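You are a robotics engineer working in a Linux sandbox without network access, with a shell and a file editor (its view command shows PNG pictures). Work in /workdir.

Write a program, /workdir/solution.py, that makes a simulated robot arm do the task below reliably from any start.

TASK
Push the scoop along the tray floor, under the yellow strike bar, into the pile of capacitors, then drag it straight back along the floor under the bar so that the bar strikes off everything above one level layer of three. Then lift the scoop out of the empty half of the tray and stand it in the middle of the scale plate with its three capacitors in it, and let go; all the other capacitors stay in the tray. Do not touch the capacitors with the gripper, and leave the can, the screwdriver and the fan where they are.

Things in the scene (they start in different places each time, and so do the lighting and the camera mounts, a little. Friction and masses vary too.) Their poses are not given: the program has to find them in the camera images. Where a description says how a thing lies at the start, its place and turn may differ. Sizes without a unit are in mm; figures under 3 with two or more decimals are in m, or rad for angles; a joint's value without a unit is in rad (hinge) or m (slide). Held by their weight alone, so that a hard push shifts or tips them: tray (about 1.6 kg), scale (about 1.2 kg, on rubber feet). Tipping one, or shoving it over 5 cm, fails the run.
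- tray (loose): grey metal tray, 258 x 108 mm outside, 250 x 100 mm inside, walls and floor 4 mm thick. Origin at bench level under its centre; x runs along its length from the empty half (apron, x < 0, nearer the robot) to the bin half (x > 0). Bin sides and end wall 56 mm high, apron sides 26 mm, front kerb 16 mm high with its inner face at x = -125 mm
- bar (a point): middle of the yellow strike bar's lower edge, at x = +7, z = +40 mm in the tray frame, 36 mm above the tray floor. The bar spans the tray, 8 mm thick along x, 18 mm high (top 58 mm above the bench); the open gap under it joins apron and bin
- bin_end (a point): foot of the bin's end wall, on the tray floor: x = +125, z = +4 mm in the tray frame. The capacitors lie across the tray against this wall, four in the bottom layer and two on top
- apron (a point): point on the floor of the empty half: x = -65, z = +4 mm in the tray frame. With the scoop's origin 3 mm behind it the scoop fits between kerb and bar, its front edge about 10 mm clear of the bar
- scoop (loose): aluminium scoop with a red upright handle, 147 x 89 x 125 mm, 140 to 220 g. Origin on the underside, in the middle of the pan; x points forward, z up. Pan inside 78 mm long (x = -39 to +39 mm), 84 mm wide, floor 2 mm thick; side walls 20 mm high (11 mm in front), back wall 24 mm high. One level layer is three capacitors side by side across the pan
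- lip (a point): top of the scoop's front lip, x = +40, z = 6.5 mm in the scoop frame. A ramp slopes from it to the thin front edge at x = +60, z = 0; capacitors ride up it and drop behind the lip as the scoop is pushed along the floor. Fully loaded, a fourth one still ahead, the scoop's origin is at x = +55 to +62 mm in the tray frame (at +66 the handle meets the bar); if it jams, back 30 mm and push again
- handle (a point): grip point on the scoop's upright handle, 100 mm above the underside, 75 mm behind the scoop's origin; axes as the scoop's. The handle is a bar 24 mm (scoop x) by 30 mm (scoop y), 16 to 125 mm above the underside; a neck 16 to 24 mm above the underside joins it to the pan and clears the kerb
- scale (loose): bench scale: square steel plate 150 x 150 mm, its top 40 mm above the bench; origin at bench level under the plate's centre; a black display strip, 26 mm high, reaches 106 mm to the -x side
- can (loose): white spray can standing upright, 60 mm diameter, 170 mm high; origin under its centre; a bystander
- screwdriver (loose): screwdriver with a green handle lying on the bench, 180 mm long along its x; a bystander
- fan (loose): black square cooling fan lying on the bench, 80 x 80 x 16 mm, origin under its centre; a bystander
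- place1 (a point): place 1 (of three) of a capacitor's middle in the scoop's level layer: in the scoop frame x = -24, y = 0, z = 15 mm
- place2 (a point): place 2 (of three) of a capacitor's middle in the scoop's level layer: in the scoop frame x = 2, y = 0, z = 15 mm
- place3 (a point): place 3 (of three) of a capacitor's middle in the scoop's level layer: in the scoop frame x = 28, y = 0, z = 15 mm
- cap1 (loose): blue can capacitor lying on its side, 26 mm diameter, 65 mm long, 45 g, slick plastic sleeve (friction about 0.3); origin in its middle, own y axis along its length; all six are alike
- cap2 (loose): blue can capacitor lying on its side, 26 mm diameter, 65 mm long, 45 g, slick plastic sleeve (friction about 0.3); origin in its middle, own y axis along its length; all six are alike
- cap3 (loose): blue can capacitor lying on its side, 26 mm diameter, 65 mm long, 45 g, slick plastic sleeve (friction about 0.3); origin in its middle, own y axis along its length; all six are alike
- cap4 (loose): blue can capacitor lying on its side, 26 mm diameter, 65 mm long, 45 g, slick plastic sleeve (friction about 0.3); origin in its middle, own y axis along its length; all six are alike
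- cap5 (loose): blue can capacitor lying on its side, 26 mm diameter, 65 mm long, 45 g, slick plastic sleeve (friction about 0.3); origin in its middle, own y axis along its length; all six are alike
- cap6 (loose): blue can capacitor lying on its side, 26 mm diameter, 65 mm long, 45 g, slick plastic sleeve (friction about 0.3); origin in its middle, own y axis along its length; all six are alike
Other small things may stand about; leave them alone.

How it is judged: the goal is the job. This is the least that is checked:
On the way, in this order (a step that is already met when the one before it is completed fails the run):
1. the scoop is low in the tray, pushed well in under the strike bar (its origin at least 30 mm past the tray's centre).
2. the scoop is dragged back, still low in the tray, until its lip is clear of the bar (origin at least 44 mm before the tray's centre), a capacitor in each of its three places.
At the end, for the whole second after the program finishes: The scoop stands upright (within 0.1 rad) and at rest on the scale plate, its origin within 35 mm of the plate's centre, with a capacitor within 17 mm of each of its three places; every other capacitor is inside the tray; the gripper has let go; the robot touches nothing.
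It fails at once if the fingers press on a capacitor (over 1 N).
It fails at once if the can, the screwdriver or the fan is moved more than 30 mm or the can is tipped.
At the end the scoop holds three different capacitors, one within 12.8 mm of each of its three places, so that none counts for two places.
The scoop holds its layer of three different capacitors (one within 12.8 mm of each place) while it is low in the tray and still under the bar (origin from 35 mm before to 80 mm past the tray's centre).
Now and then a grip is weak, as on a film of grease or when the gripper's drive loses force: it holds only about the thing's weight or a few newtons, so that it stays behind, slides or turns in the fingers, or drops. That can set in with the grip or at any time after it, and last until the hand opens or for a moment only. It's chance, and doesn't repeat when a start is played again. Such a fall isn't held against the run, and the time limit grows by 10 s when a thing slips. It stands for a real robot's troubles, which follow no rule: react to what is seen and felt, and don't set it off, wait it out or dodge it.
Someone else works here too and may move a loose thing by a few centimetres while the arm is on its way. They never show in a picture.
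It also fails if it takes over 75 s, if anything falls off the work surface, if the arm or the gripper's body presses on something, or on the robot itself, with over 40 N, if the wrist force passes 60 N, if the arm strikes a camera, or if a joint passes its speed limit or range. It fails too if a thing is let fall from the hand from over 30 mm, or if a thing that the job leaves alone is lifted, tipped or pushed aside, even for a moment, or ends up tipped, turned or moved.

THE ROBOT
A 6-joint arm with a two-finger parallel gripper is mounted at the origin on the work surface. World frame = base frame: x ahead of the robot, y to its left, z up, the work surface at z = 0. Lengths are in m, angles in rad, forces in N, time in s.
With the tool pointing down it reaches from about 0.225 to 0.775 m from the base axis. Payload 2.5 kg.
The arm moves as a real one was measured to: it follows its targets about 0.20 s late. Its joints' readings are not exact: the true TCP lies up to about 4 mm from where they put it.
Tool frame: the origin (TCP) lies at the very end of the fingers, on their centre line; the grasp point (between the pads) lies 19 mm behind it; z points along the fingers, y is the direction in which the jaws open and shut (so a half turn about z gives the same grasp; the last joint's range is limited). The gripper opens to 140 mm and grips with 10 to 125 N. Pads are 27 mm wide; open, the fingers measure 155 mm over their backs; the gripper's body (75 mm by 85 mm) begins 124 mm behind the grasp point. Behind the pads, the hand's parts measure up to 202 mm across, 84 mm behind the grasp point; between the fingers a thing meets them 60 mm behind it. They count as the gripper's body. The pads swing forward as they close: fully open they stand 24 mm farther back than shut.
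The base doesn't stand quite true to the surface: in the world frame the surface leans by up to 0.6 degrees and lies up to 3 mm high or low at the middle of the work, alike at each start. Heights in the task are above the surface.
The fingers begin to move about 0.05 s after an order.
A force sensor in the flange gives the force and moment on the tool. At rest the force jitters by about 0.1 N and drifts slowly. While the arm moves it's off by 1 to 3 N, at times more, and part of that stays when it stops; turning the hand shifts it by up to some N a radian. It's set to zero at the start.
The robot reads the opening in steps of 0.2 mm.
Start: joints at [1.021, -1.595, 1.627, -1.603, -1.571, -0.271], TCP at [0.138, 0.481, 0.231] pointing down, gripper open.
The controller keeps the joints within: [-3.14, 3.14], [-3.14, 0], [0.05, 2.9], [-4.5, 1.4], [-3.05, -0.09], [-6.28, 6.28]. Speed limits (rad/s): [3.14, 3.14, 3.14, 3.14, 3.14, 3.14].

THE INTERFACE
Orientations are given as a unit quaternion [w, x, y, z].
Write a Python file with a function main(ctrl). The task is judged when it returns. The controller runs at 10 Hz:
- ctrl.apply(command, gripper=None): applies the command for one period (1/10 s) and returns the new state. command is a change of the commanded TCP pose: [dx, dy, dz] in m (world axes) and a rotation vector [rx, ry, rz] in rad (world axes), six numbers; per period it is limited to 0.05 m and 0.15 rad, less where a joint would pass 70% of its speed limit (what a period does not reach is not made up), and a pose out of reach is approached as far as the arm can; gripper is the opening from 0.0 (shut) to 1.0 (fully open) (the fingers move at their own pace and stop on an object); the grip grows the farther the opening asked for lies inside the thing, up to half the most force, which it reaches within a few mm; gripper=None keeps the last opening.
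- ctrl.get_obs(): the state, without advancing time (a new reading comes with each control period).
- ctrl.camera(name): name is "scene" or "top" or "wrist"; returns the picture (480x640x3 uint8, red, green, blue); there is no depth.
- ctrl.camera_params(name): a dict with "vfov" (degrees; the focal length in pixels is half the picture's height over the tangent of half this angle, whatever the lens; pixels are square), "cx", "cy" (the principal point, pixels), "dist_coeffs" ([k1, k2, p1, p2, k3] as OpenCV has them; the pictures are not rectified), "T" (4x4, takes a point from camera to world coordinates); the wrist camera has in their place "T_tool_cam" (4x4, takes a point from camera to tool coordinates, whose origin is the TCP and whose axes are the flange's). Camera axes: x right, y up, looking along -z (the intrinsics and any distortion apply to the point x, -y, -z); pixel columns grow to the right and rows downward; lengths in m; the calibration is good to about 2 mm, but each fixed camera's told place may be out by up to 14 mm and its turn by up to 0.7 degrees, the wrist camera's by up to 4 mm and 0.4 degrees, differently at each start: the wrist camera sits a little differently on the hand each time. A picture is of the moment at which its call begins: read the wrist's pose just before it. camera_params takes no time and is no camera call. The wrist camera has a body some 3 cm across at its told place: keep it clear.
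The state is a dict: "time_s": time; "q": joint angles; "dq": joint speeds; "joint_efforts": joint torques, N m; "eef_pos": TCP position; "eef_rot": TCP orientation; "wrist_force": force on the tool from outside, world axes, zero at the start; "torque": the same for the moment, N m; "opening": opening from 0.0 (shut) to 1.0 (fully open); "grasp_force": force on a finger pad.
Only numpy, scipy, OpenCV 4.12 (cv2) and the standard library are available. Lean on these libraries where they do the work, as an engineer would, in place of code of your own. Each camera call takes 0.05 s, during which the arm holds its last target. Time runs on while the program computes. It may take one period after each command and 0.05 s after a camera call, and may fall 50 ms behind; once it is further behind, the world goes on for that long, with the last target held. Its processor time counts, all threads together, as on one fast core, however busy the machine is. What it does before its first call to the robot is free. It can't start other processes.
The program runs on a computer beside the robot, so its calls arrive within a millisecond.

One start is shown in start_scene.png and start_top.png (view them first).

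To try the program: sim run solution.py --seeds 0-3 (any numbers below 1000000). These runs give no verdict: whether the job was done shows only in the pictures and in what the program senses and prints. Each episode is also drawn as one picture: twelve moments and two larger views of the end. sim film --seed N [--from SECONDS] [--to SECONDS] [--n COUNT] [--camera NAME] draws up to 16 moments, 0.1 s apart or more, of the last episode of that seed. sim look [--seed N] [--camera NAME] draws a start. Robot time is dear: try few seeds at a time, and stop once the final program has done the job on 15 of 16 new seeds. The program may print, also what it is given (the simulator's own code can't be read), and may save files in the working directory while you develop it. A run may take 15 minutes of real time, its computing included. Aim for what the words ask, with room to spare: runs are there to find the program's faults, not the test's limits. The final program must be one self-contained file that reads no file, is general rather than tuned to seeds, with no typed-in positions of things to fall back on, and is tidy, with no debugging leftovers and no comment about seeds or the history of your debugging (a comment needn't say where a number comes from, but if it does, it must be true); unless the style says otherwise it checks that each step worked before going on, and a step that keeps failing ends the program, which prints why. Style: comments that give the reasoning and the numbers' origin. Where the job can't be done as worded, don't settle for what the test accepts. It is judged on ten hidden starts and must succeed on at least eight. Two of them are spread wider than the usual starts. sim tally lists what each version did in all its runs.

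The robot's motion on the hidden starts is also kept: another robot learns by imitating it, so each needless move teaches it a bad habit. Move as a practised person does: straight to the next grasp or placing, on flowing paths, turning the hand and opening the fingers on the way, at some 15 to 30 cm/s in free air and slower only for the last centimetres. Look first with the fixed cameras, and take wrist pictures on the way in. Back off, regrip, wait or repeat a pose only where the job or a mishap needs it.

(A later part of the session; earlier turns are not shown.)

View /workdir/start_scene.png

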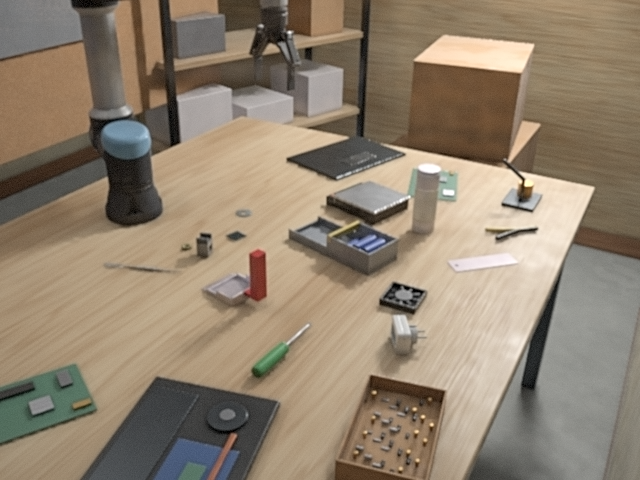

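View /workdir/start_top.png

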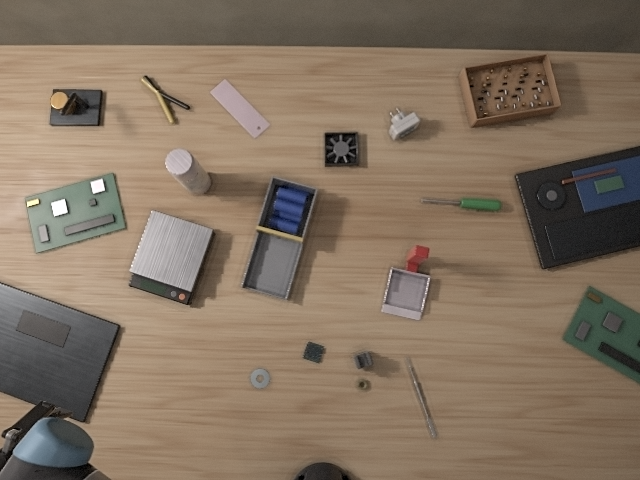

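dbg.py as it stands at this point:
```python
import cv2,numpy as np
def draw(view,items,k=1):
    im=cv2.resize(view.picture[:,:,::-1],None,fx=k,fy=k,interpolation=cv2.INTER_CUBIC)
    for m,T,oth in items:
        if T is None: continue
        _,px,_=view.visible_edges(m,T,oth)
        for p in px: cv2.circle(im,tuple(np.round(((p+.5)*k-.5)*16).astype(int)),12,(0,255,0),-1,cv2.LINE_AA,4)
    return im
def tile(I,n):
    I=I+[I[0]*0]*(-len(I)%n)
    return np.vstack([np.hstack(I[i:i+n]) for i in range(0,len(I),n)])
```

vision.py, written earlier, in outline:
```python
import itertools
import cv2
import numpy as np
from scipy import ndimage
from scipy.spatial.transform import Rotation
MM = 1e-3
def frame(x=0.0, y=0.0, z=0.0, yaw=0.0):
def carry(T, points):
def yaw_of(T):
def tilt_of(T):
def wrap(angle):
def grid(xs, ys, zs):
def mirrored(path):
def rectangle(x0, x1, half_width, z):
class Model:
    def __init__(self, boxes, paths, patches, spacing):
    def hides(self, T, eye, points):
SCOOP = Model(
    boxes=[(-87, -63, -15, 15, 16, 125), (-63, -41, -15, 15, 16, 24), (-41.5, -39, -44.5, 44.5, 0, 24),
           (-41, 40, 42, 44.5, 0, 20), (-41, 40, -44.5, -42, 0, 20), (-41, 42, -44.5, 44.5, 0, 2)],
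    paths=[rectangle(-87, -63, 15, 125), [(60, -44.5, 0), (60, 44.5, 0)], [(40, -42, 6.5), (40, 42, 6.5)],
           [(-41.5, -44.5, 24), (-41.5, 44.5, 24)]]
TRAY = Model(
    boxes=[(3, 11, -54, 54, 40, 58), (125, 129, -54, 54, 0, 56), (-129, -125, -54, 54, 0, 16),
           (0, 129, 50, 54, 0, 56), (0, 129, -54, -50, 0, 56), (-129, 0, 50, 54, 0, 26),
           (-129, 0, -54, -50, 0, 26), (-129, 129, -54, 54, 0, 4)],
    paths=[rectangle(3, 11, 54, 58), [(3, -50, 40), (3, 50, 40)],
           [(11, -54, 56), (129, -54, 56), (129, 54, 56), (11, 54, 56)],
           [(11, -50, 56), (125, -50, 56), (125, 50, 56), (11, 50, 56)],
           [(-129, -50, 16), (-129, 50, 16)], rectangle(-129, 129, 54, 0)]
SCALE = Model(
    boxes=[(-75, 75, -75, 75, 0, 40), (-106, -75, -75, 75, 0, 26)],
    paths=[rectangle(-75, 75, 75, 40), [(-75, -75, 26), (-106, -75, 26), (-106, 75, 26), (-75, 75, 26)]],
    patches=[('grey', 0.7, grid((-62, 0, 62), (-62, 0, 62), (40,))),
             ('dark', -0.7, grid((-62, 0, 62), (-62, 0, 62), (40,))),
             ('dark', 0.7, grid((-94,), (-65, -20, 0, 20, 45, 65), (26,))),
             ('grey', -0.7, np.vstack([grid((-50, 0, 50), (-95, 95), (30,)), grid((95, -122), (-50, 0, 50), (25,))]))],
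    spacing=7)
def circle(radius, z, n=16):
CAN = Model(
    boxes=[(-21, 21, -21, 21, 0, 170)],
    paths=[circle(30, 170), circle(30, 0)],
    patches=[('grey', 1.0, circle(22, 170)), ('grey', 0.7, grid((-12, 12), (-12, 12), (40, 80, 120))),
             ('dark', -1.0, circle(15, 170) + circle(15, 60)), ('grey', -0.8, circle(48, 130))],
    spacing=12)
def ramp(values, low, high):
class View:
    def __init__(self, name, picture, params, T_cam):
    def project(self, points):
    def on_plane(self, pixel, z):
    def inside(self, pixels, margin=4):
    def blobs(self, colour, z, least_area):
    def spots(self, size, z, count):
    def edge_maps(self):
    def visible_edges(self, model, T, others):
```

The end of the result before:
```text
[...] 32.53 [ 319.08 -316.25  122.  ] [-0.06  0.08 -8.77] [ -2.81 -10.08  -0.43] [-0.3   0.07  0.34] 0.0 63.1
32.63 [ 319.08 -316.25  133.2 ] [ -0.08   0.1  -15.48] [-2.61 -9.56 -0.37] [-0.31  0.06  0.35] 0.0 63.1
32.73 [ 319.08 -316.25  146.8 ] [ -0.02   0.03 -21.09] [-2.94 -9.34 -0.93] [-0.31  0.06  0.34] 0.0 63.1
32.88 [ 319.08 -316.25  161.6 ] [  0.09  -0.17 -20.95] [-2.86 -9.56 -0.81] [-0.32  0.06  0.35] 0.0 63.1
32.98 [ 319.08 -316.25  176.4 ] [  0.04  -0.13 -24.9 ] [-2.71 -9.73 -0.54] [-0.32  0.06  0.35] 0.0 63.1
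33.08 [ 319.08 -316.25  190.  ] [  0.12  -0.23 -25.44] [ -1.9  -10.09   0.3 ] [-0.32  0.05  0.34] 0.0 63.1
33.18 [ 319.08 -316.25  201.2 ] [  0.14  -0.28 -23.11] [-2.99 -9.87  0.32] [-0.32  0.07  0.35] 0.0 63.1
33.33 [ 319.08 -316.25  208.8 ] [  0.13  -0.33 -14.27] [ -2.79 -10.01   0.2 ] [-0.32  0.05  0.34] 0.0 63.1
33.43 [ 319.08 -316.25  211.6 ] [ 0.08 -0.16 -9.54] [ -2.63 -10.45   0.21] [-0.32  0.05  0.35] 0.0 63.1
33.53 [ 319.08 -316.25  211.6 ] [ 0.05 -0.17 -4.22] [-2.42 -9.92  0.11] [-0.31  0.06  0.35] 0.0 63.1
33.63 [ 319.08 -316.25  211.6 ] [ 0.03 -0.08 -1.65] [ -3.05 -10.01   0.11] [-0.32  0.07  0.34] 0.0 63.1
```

```bash
cd /workdir; cat > t2.py <<'E'
import pickle,sys,numpy as np,cv2
from dbg import *
I=[]
for s in (6,7):
    log,pics,r,TR,G=pickle.load(open(f'data/run{s}.pkl','rb'))
    xs=[]
    for o,T,im,p in pics:
        x=(np.linalg.inv(TR)@T@G)[:3,3]*1000
        if abs(x[1])<10 and x[0]>-15 and x[2]<20 and len(xs)<10:
            xs.append(x); im=cv2.imdecode(im,1)[140:370,:,::-1].copy(); cv2.putText(im,'%d t%.1f x%.0f F%.1f'%(s,o['time_s'],x[0],o['wrist_force']@TR[:3,0]),(5,18),0,.6,(0,0,255),2); I.append(im)
cv2.imwrite('m.png',tile(I,3))
for c,o in log:
    T=np.linalg.inv(TR); x=T[:3,:3]@o['eef_pos']+T[:3,3]
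    if abs(x[1])<.01 and x[2]<.085: print('%.2f %.1f %.1f'%(o['time_s'],x[0]*1000+75,c[2]*1000),np.round(T[:3,:3]@o['wrist_force'],1),np.round(T[:3,:3]@o['torque'],2))
E
python3 t2.py
```

View /workdir/m.png

```text
13.34 -69.4 85.0 [-4.8 -4.3 -1.6] [-0.09  0.17 -0.08]
13.49 -69.4 84.5 [-4.6 -4.1 -1.4] [-0.1   0.17 -0.08]
13.59 -69.4 83.5 [-4.6 -4.1 -2. ] [-0.09  0.19 -0.08]
13.69 -69.4 83.0 [-4.8 -4.3 -1.8] [-0.1   0.18 -0.08]
13.79 -69.4 83.0 [-4.7 -4.3 -1.8] [-0.11  0.16 -0.08]
13.94 -69.4 83.0 [-4.9 -4.1 -2. ] [-0.11  0.17 -0.09]
14.04 -69.4 83.0 [-4.8 -4.  -2.1] [-0.1   0.18 -0.08]
14.14 -69.3 83.0 [-4.7 -3.8 -2. ] [-0.1   0.18 -0.09]
14.24 -69.3 82.3 [-4.9 -4.  -1.8] [-0.11  0.18 -0.09]
14.34 -69.4 81.6 [-4.6 -4.2 -1.9] [-0.1   0.17 -0.09]
14.44 -69.4 80.9 [-4.7 -4.3 -2. ] [-0.1   0.18 -0.08]
14.54 -69.4 80.2 [-4.8 -4.1 -2. ] [-0.1   0.17 -0.09]
14.64 -69.4 79.5 [-4.8 -4.2 -2.3] [-0.11  0.17 -0.08]
14.74 -69.4 78.8 [-4.9 -4.2 -2. ] [-0.1   0.17 -0.08]
14.84 -69.4 78.1 [-4.5 -4.4 -2. ] [-0.1   0.18 -0.08]
14.94 -69.4 77.4 [-4.4 -4.4 -1.7] [-0.1   0.17 -0.08]
15.04 -69.4 76.7 [-4.7 -4.4 -1.9] [-0.1   0.18 -0.08]
15.14 -69.4 76.0 [-4.6 -4.  -2.2] [-0.11  0.16 -0.08]
15.24 -69.3 75.3 [-4.8 -4.3 -2. ] [-0.1   0.18 -0.09]
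15.34 -69.4 74.6 [-4.6 -4.4 -1.8] [-0.11  0.17 -0.09]
15.44 -69.4 73.9 [-4.6 -4.1 -1.9] [-0.1   0.19 -0.09]
15.54 -69.4 73.2 [-5.  -4.2 -1.7] [-0.1   0.18 -0.09]
15.64 -69.4 72.5 [-4.7 -4.6 -1.7] [-0.11  0.18 -0.08]
15.74 -69.4 71.8 [-4.9 -4.2 -1.8] [-0.11  0.17 -0.08]
15.84 -69.2 71.1 [-5.5 -4.   1.5] [-0.03  0.02 -0.08]
15.94 -68.9 70.4 [-6.  -4.3  4.9] [ 0.02 -0.11 -0.07]
16.04 -68.6 70.4 [-6.6 -4.3  8.5] [ 0.09 -0.23 -0.07]
16.14 -68.4 70.4 [-7.2 -4.6 10.1] [ 0.14 -0.26 -0.06]
16.24 -68.3 70.4 [-7.2 -4.7 10.7] [ 0.17 -0.28 -0.06]
16.34 -68.3 70.4 [-7.1 -4.7 11. ] [ 0.17 -0.29 -0.06]
16.49 -68.3 71.4 [-5.9 -4.4  8.9] [ 0.25 -0.61 -0.06]
16.59 -68.4 72.4 [-3.8 -3.7  4.4] [ 0.25 -0.94 -0.08]
16.69 -68.7 72.4 [-4.  -3.9  1.6] [ 0.08 -0.49 -0.09]
16.79 -69.0 72.4 [-4.4 -4.   0.3] [ 0.01 -0.27 -0.08]
16.94 -69.1 72.4 [-4.5 -4.2 -0.1] [-0.03 -0.19 -0.09]
17.04 -69.1 72.4 [-4.3 -4.3 -0.4] [-0.02 -0.17 -0.09]
17.14 -69.1 72.4 [-5.1 -4.5  0.3] [-0.07  0.09 -0.08]
17.24 -68.2 72.4 [-5.3 -4.   0.3] [-0.03  0.11 -0.07]
17.34 -65.6 72.4 [-5.5 -4.2  0.1] [-0.04  0.13 -0.08]
17.44 -61.2 72.4 [-5.5 -4.5 -0. ] [-0.02  0.11 -0.08]
17.59 -53.4 72.4 [-5.7 -4.1  1. ] [-0.01  0.05 -0.08]
17.69 -48.1 72.4 [-5.5 -4.5  0.7] [-0.    0.04 -0.07]
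17.79 -42.2 72.4 [-5.5 -3.6  0.7] [ 0.   -0.01 -0.07]
17.89 -37.2 72.4 [-5.1 -3.8  1.4] [ 0.02 -0.04 -0.07]
18.04 -32.6 72.4 [-5.9 -4.5  2.6] [ 0.04  0.08 -0.07]
18.14 -30.2 72.4 [-6.3 -3.9  1.9] [ 0.04  0.12 -0.08]
18.24 -27.5 72.4 [-6.2 -4.2  2.6] [ 0.04  0.09 -0.07]
18.34 -24.5 72.4 [-6.4 -4.   2.9] [ 0.04  0.09 -0.06]
18.49 -20.6 72.4 [-6.3 -3.9  2.6] [ 0.05  0.09 -0.06]
18.59 -18.1 72.4 [-6.2 -4.3  2.5] [ 0.06  0.08 -0.06]
18.69 -15.4 72.4 [-6.4 -4.   2.8] [ 0.07  0.07 -0.06]
18.79 -12.5 72.4 [-6.1 -4.   3. ] [ 0.08  0.07 -0.06]
18.94 -8.5 72.4 [-6.3 -4.4  3.3] [ 0.07  0.   -0.07]
19.04 -6.1 72.4 [-6.4 -4.6  3.3] [ 0.1   0.19 -0.07]
19.14 -3.4 72.4 [-6.  -4.5  3.3] [ 0.11  0.14 -0.05]
19.24 -0.5 72.4 [-6.5 -4.   4.1] [ 0.13  0.15 -0.05]
19.39 3.5 72.4 [-6.5 -4.2  4.1] [ 0.12  0.14 -0.05]
19.49 5.9 72.4 [-6.8 -4.3  3.8] [ 0.11  0.13 -0.05]
19.59 8.7 72.4 [-7.  -4.3  4. ] [ 0.12  0.15 -0.06]
19.69 11.6 72.4 [-6.8 -4.2  4.3] [ 0.12  0.11 -0.05]
19.84 15.5 72.4 [-6.6 -3.7  4.2] [ 0.14  0.07 -0.05]
19.94 18.0 72.4 [-6.8 -4.2  4.2] [ 0.14  0.01 -0.05]
20.04 20.7 72.4 [-6.9 -4.4  4.8] [ 0.15  0.15 -0.05]
20.14 23.6 72.4 [-7.5 -3.6  5.3] [ 0.17  0.18 -0.05]
20.29 27.3 72.4 [-6.7 -4.   1.5] [ 0.01  0.27 -0.07]
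20.39 29.7 72.4 [-6.5 -4.   1.5] [ 0.02  0.25 -0.07]
20.49 32.4 72.4 [-9.7 -4.4  5.8] [-0.04  1.37 -0.12]
20.59 35.0 72.4 [-12.8  -4.2   7. ] [ 0.06  2.07 -0.09]
20.74 39.0 72.4 [-13.2  -4.5   8.4] [ 0.06  2.09 -0.09]
20.84 41.4 72.4 [-12.8  -4.    8.6] [ 0.09  2.1  -0.08]
20.94 44.1 72.4 [-12.9  -4.2   7.8] [ 0.1   2.09 -0.07]
21.04 47.0 72.4 [-13.1  -4.3   7.7] [ 0.1   2.08 -0.08]
21.19 51.0 72.4 [-13.3  -4.3   9.2] [ 0.08  2.08 -0.07]
21.29 53.4 72.4 [-13.5  -4.    9. ] [ 0.09  2.12 -0.07]
21.39 56.0 72.4 [-12.5  -4.    8.6] [ 0.13  1.93 -0.07]
21.49 57.6 72.4 [-13.1  -4.2   9.4] [ 0.12  2.   -0.08]
21.59 58.3 72.4 [-13.1  -4.2   9. ] [ 0.1   2.05 -0.08]
21.74 58.5 72.4 [-13.   -3.9   9. ] [ 0.11  2.02 -0.08]
21.84 58.3 72.4 [-8.7 -3.9  4.9] [ 0.18  0.83 -0.1 ]
21.94 57.7 72.4 [-3.9 -3.8  0.6] [ 0.07 -0.54 -0.09]
22.04 55.8 72.4 [-3.8 -4.3  1.2] [ 0.07 -0.55 -0.1 ]
22.19 51.9 72.4 [-3.9 -3.8  0.8] [ 0.07 -0.51 -0.09]
22.29 48.6 72.4 [-3.5 -4.6  0.4] [ 0.06 -0.45 -0.08]
22.39 44.3 72.4 [-3.8 -4.2  0.4] [ 0.05 -0.41 -0.08]
22.49 39.1 72.4 [-3.7 -4.3 -0.3] [ 0.04 -0.35 -0.08]
22.64 31.2 72.4 [-3.4 -3.8 -0.4] [-0.01 -0.31 -0.09]
22.74 25.8 72.4 [-3.6 -4.2 -0.7] [ 0.01 -0.26 -0.09]
22.84 19.4 72.4 [-3.8 -3.7 -0.9] [-0.02 -0.14 -0.08]
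22.94 12.3 72.4 [-4.4 -4.3 -1.7] [-0.08 -0.06 -0.09]
23.09 2.5 72.4 [-4.4 -3.9 -1.8] [-0.08  0.   -0.09]
23.19 -3.7 72.4 [-4.2 -3.6 -2.3] [-0.08  0.03 -0.09]
23.29 -10.7 72.4 [-4.6 -4.6 -2.8] [-0.08  0.09 -0.09]
23.39 -18.0 72.4 [-4.8 -4.1 -2.7] [-0.08  0.15 -0.08]
23.54 -27.7 72.4 [-4.9 -4.  -2.9] [-0.09  0.2  -0.08]
23.64 -33.5 72.4 [-4.3 -4.2 -2.8] [-0.09  0.2  -0.09]
23.74 -39.6 72.4 [-4.1 -3.9 -3.3] [-0.1   0.25 -0.08]
23.84 -45.7 72.4 [-4.9 -4.2 -3.5] [-0.1   0.28 -0.08]
23.99 -53.2 72.4 [-4.6 -4.1 -3.6] [-0.1   0.28 -0.09]
24.09 -57.2 72.4 [-4.4 -4.3 -3.2] [-0.1   0.27 -0.07]
24.19 -60.3 72.4 [ 0.8 -4.5 -3.8] [-0.25 -1.67 -0.13]
24.29 -63.5 72.4 [-0.  -4.  -2.8] [-0.15 -1.62 -0.07]
24.44 -66.8 72.4 [-0.3 -4.5 -3.3] [-0.14 -1.57 -0.08]
24.54 -67.9 72.4 [ 0.1 -4.5 -3.6] [-0.13 -1.58 -0.07]
24.64 -68.4 72.4 [-0.1 -4.2 -3.2] [-0.14 -1.62 -0.08]
24.74 -68.6 72.4 [ 0.2 -4.5 -3.1] [-0.13 -1.64 -0.08]
24.94 -68.7 73.8 [ 0.1 -4.2 -4.4] [-0.16 -1.53 -0.09]
25.04 -68.8 77.6 [-0.2 -4.5 -4.5] [-0.12 -1.56 -0.09]
25.14 -68.9 83.3 [-0.4 -4.3 -4.5] [-0.1  -1.53 -0.09]
25.24 -68.9 90.5 [-0.3 -4.2 -4.2] [-0.1  -1.42 -0.1 ]
```

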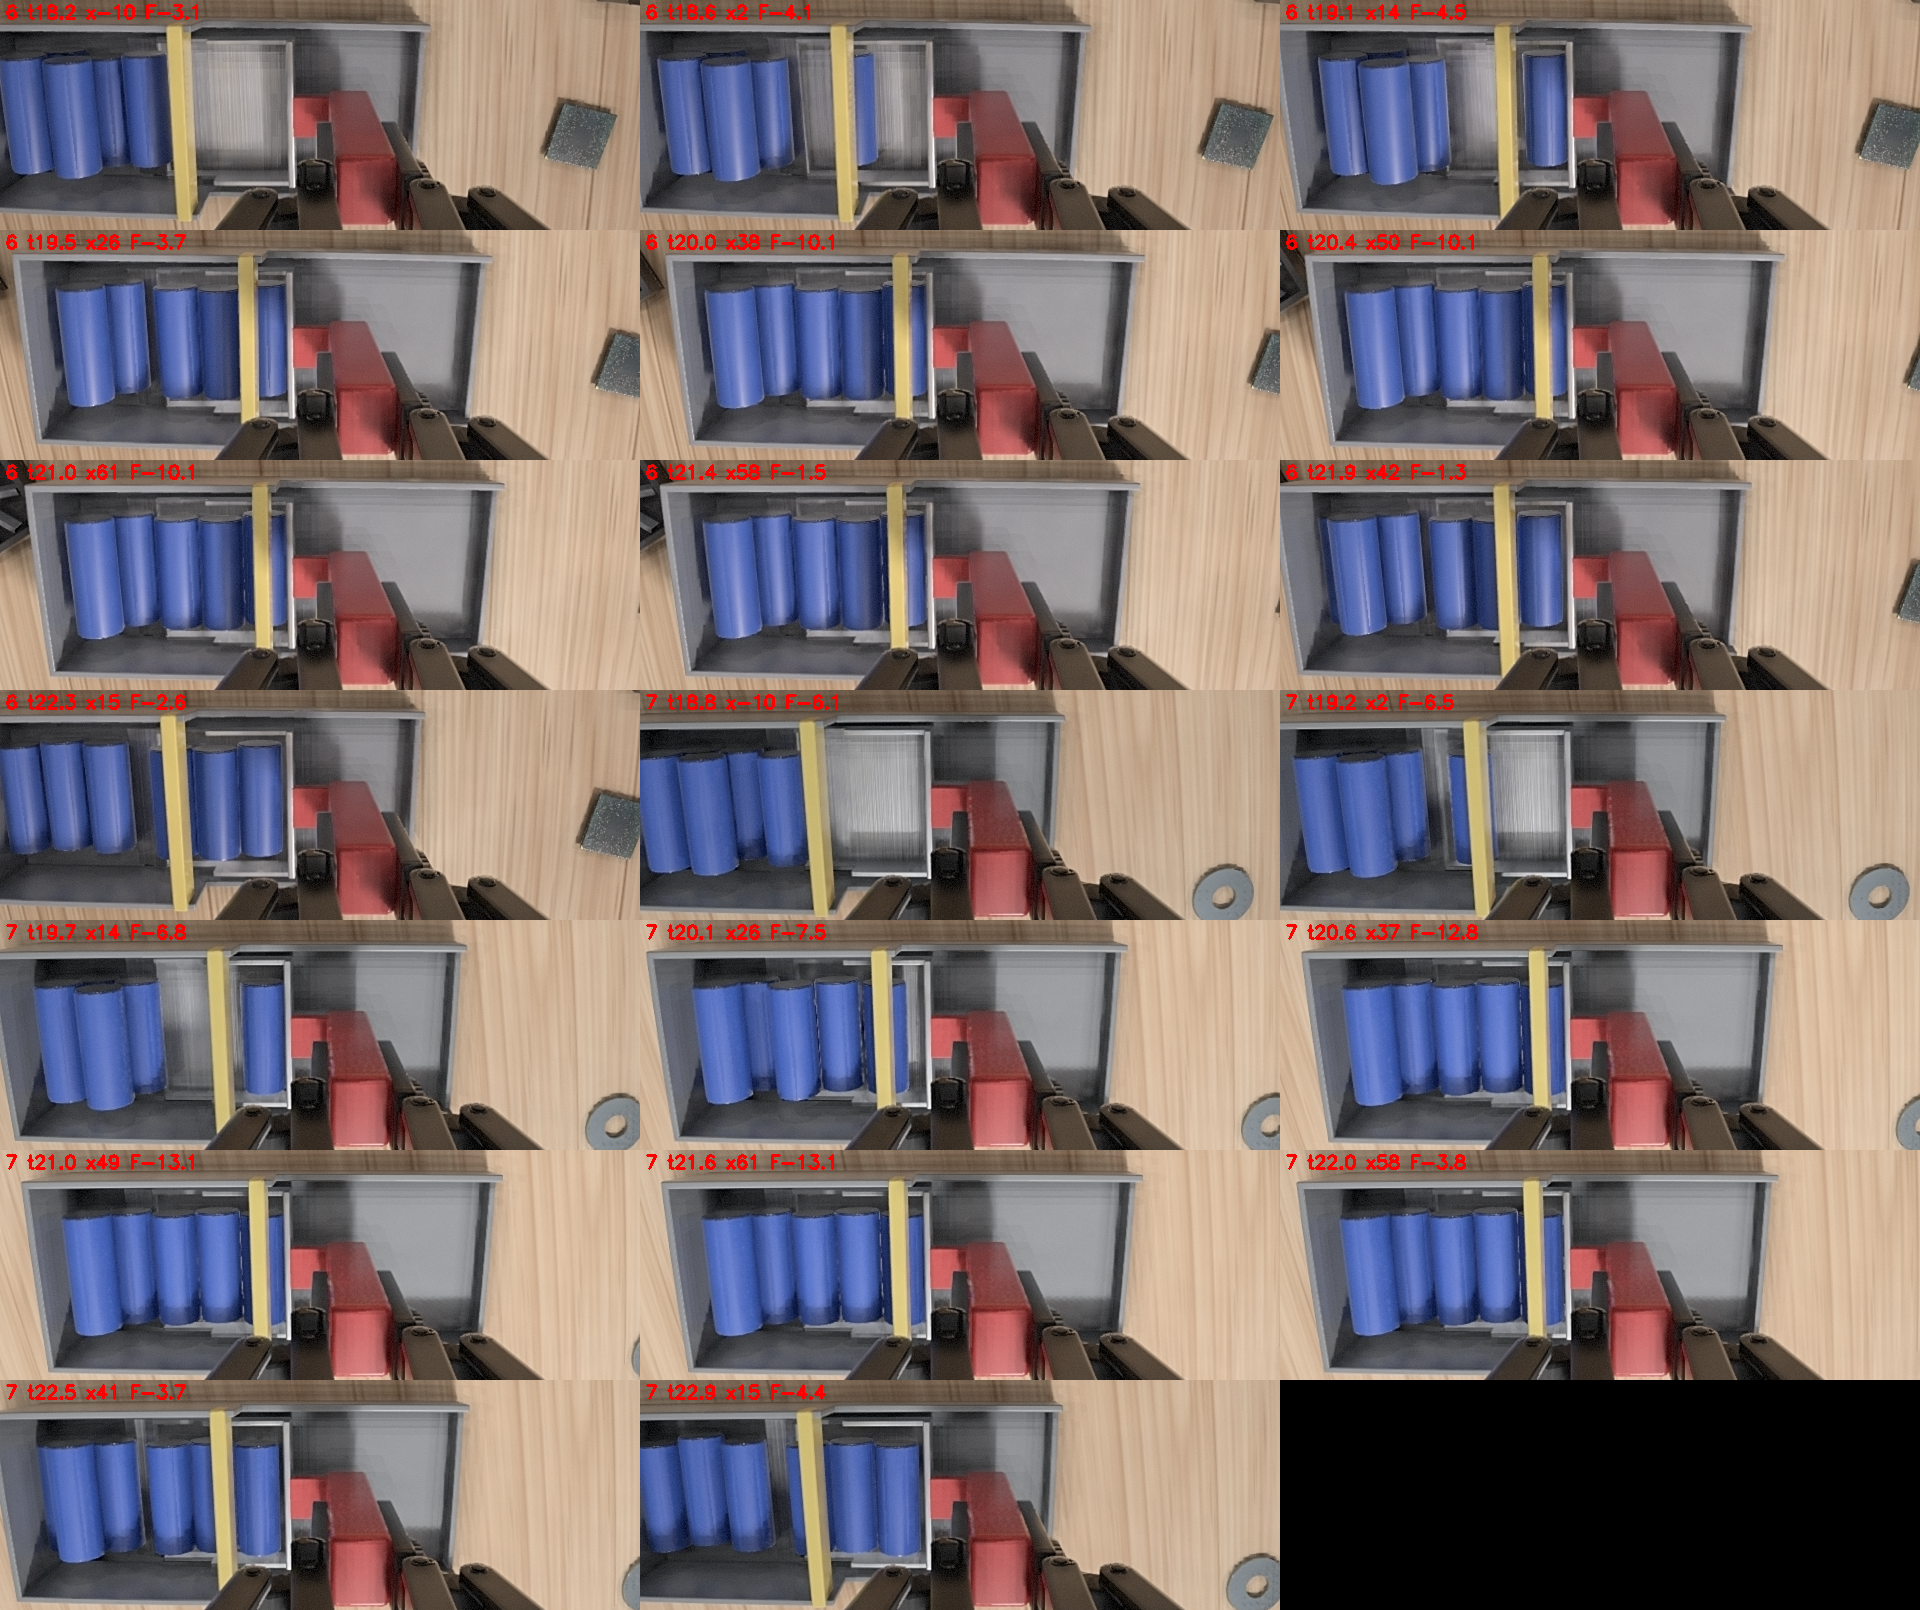

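```bash
cd /workdir; cat > t3.py <<'E'
import pickle,sys,numpy as np,cv2,time
from vision import *; from dbg import *
I=[]
for s,ts in ((6,(5.5,12.3,)),(7,(4.5,20.6))):
    log,pics,r,TR,G=pickle.load(open(f'data/run{s}.pkl','rb'))
    for t in ts:
        o,T,im,p=min(pics,key=lambda k:abs(k[0]['time_s']-t))
        v=View('wrist',cv2.imdecode(im,1),p,T@p['T_tool_cam'])
        it=[]
        if t<6:
            _,S=v.search(SCOOP,turned(r['scoop'][0],np.radians([-4,0,4])),.05,.004)
        else: S=T@G
        S,m=v.refine(SCOOP,S,np.array([.004,.004,.004,.02,.02,.03])); print(S[:3,3],m,np.degrees(S[2,:2])); it.append((SCOOP,S,()))
        if t>6:
            _,X=v.search(TRAY,[TR],.02,.004,[(SCOOP,S)])
            X,m=v.refine(TRAY,X,np.array([.004,.004,.004,.005,.005,.03]),[(SCOOP,S)]); print(' tray',X[:3,3],m,(np.linalg.inv(X)@S)[:3,3]); it.append((TRAY,X,[(SCOOP,S)]))
        c=v.project(carry(S,[[0,0,.03]]))[0]
        x0=int(np.clip(c[0]-170,0,300))*3;y0=int(np.clip(c[1]-120,0,240))*3
        I.append(draw(v,it,3)[y0:y0+720,x0:x0+1000])
cv2.imwrite('m.png',tile(I,2))
E
python3 t3.py
```

View /workdir/m.png

```text
[0.36923766 0.22376658 0.00051308] 0.6686046511627907 [0.1724613  0.11482359]
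[ 0.48280193 -0.00800513  0.0657026 ] 0.8100558659217877 [ 1.33909203 -0.46421624]
 tray [ 0.55744905 -0.00149529 -0.00455237] 0.7714285714285715 [-0.07405366 -0.01156007  0.07023355]
[ 0.40040438 -0.3622995   0.00106523] 0.8486842105263158 [-0.19407512  0.47526357]
[0.53320388 0.03198204 0.00178045] 0.7740112994350282 [2.30184492 0.45412038]
 tray [0.49501213 0.0351302  0.00100466] 0.8214285714285714 [0.03822105 0.00280614 0.00063188]
```

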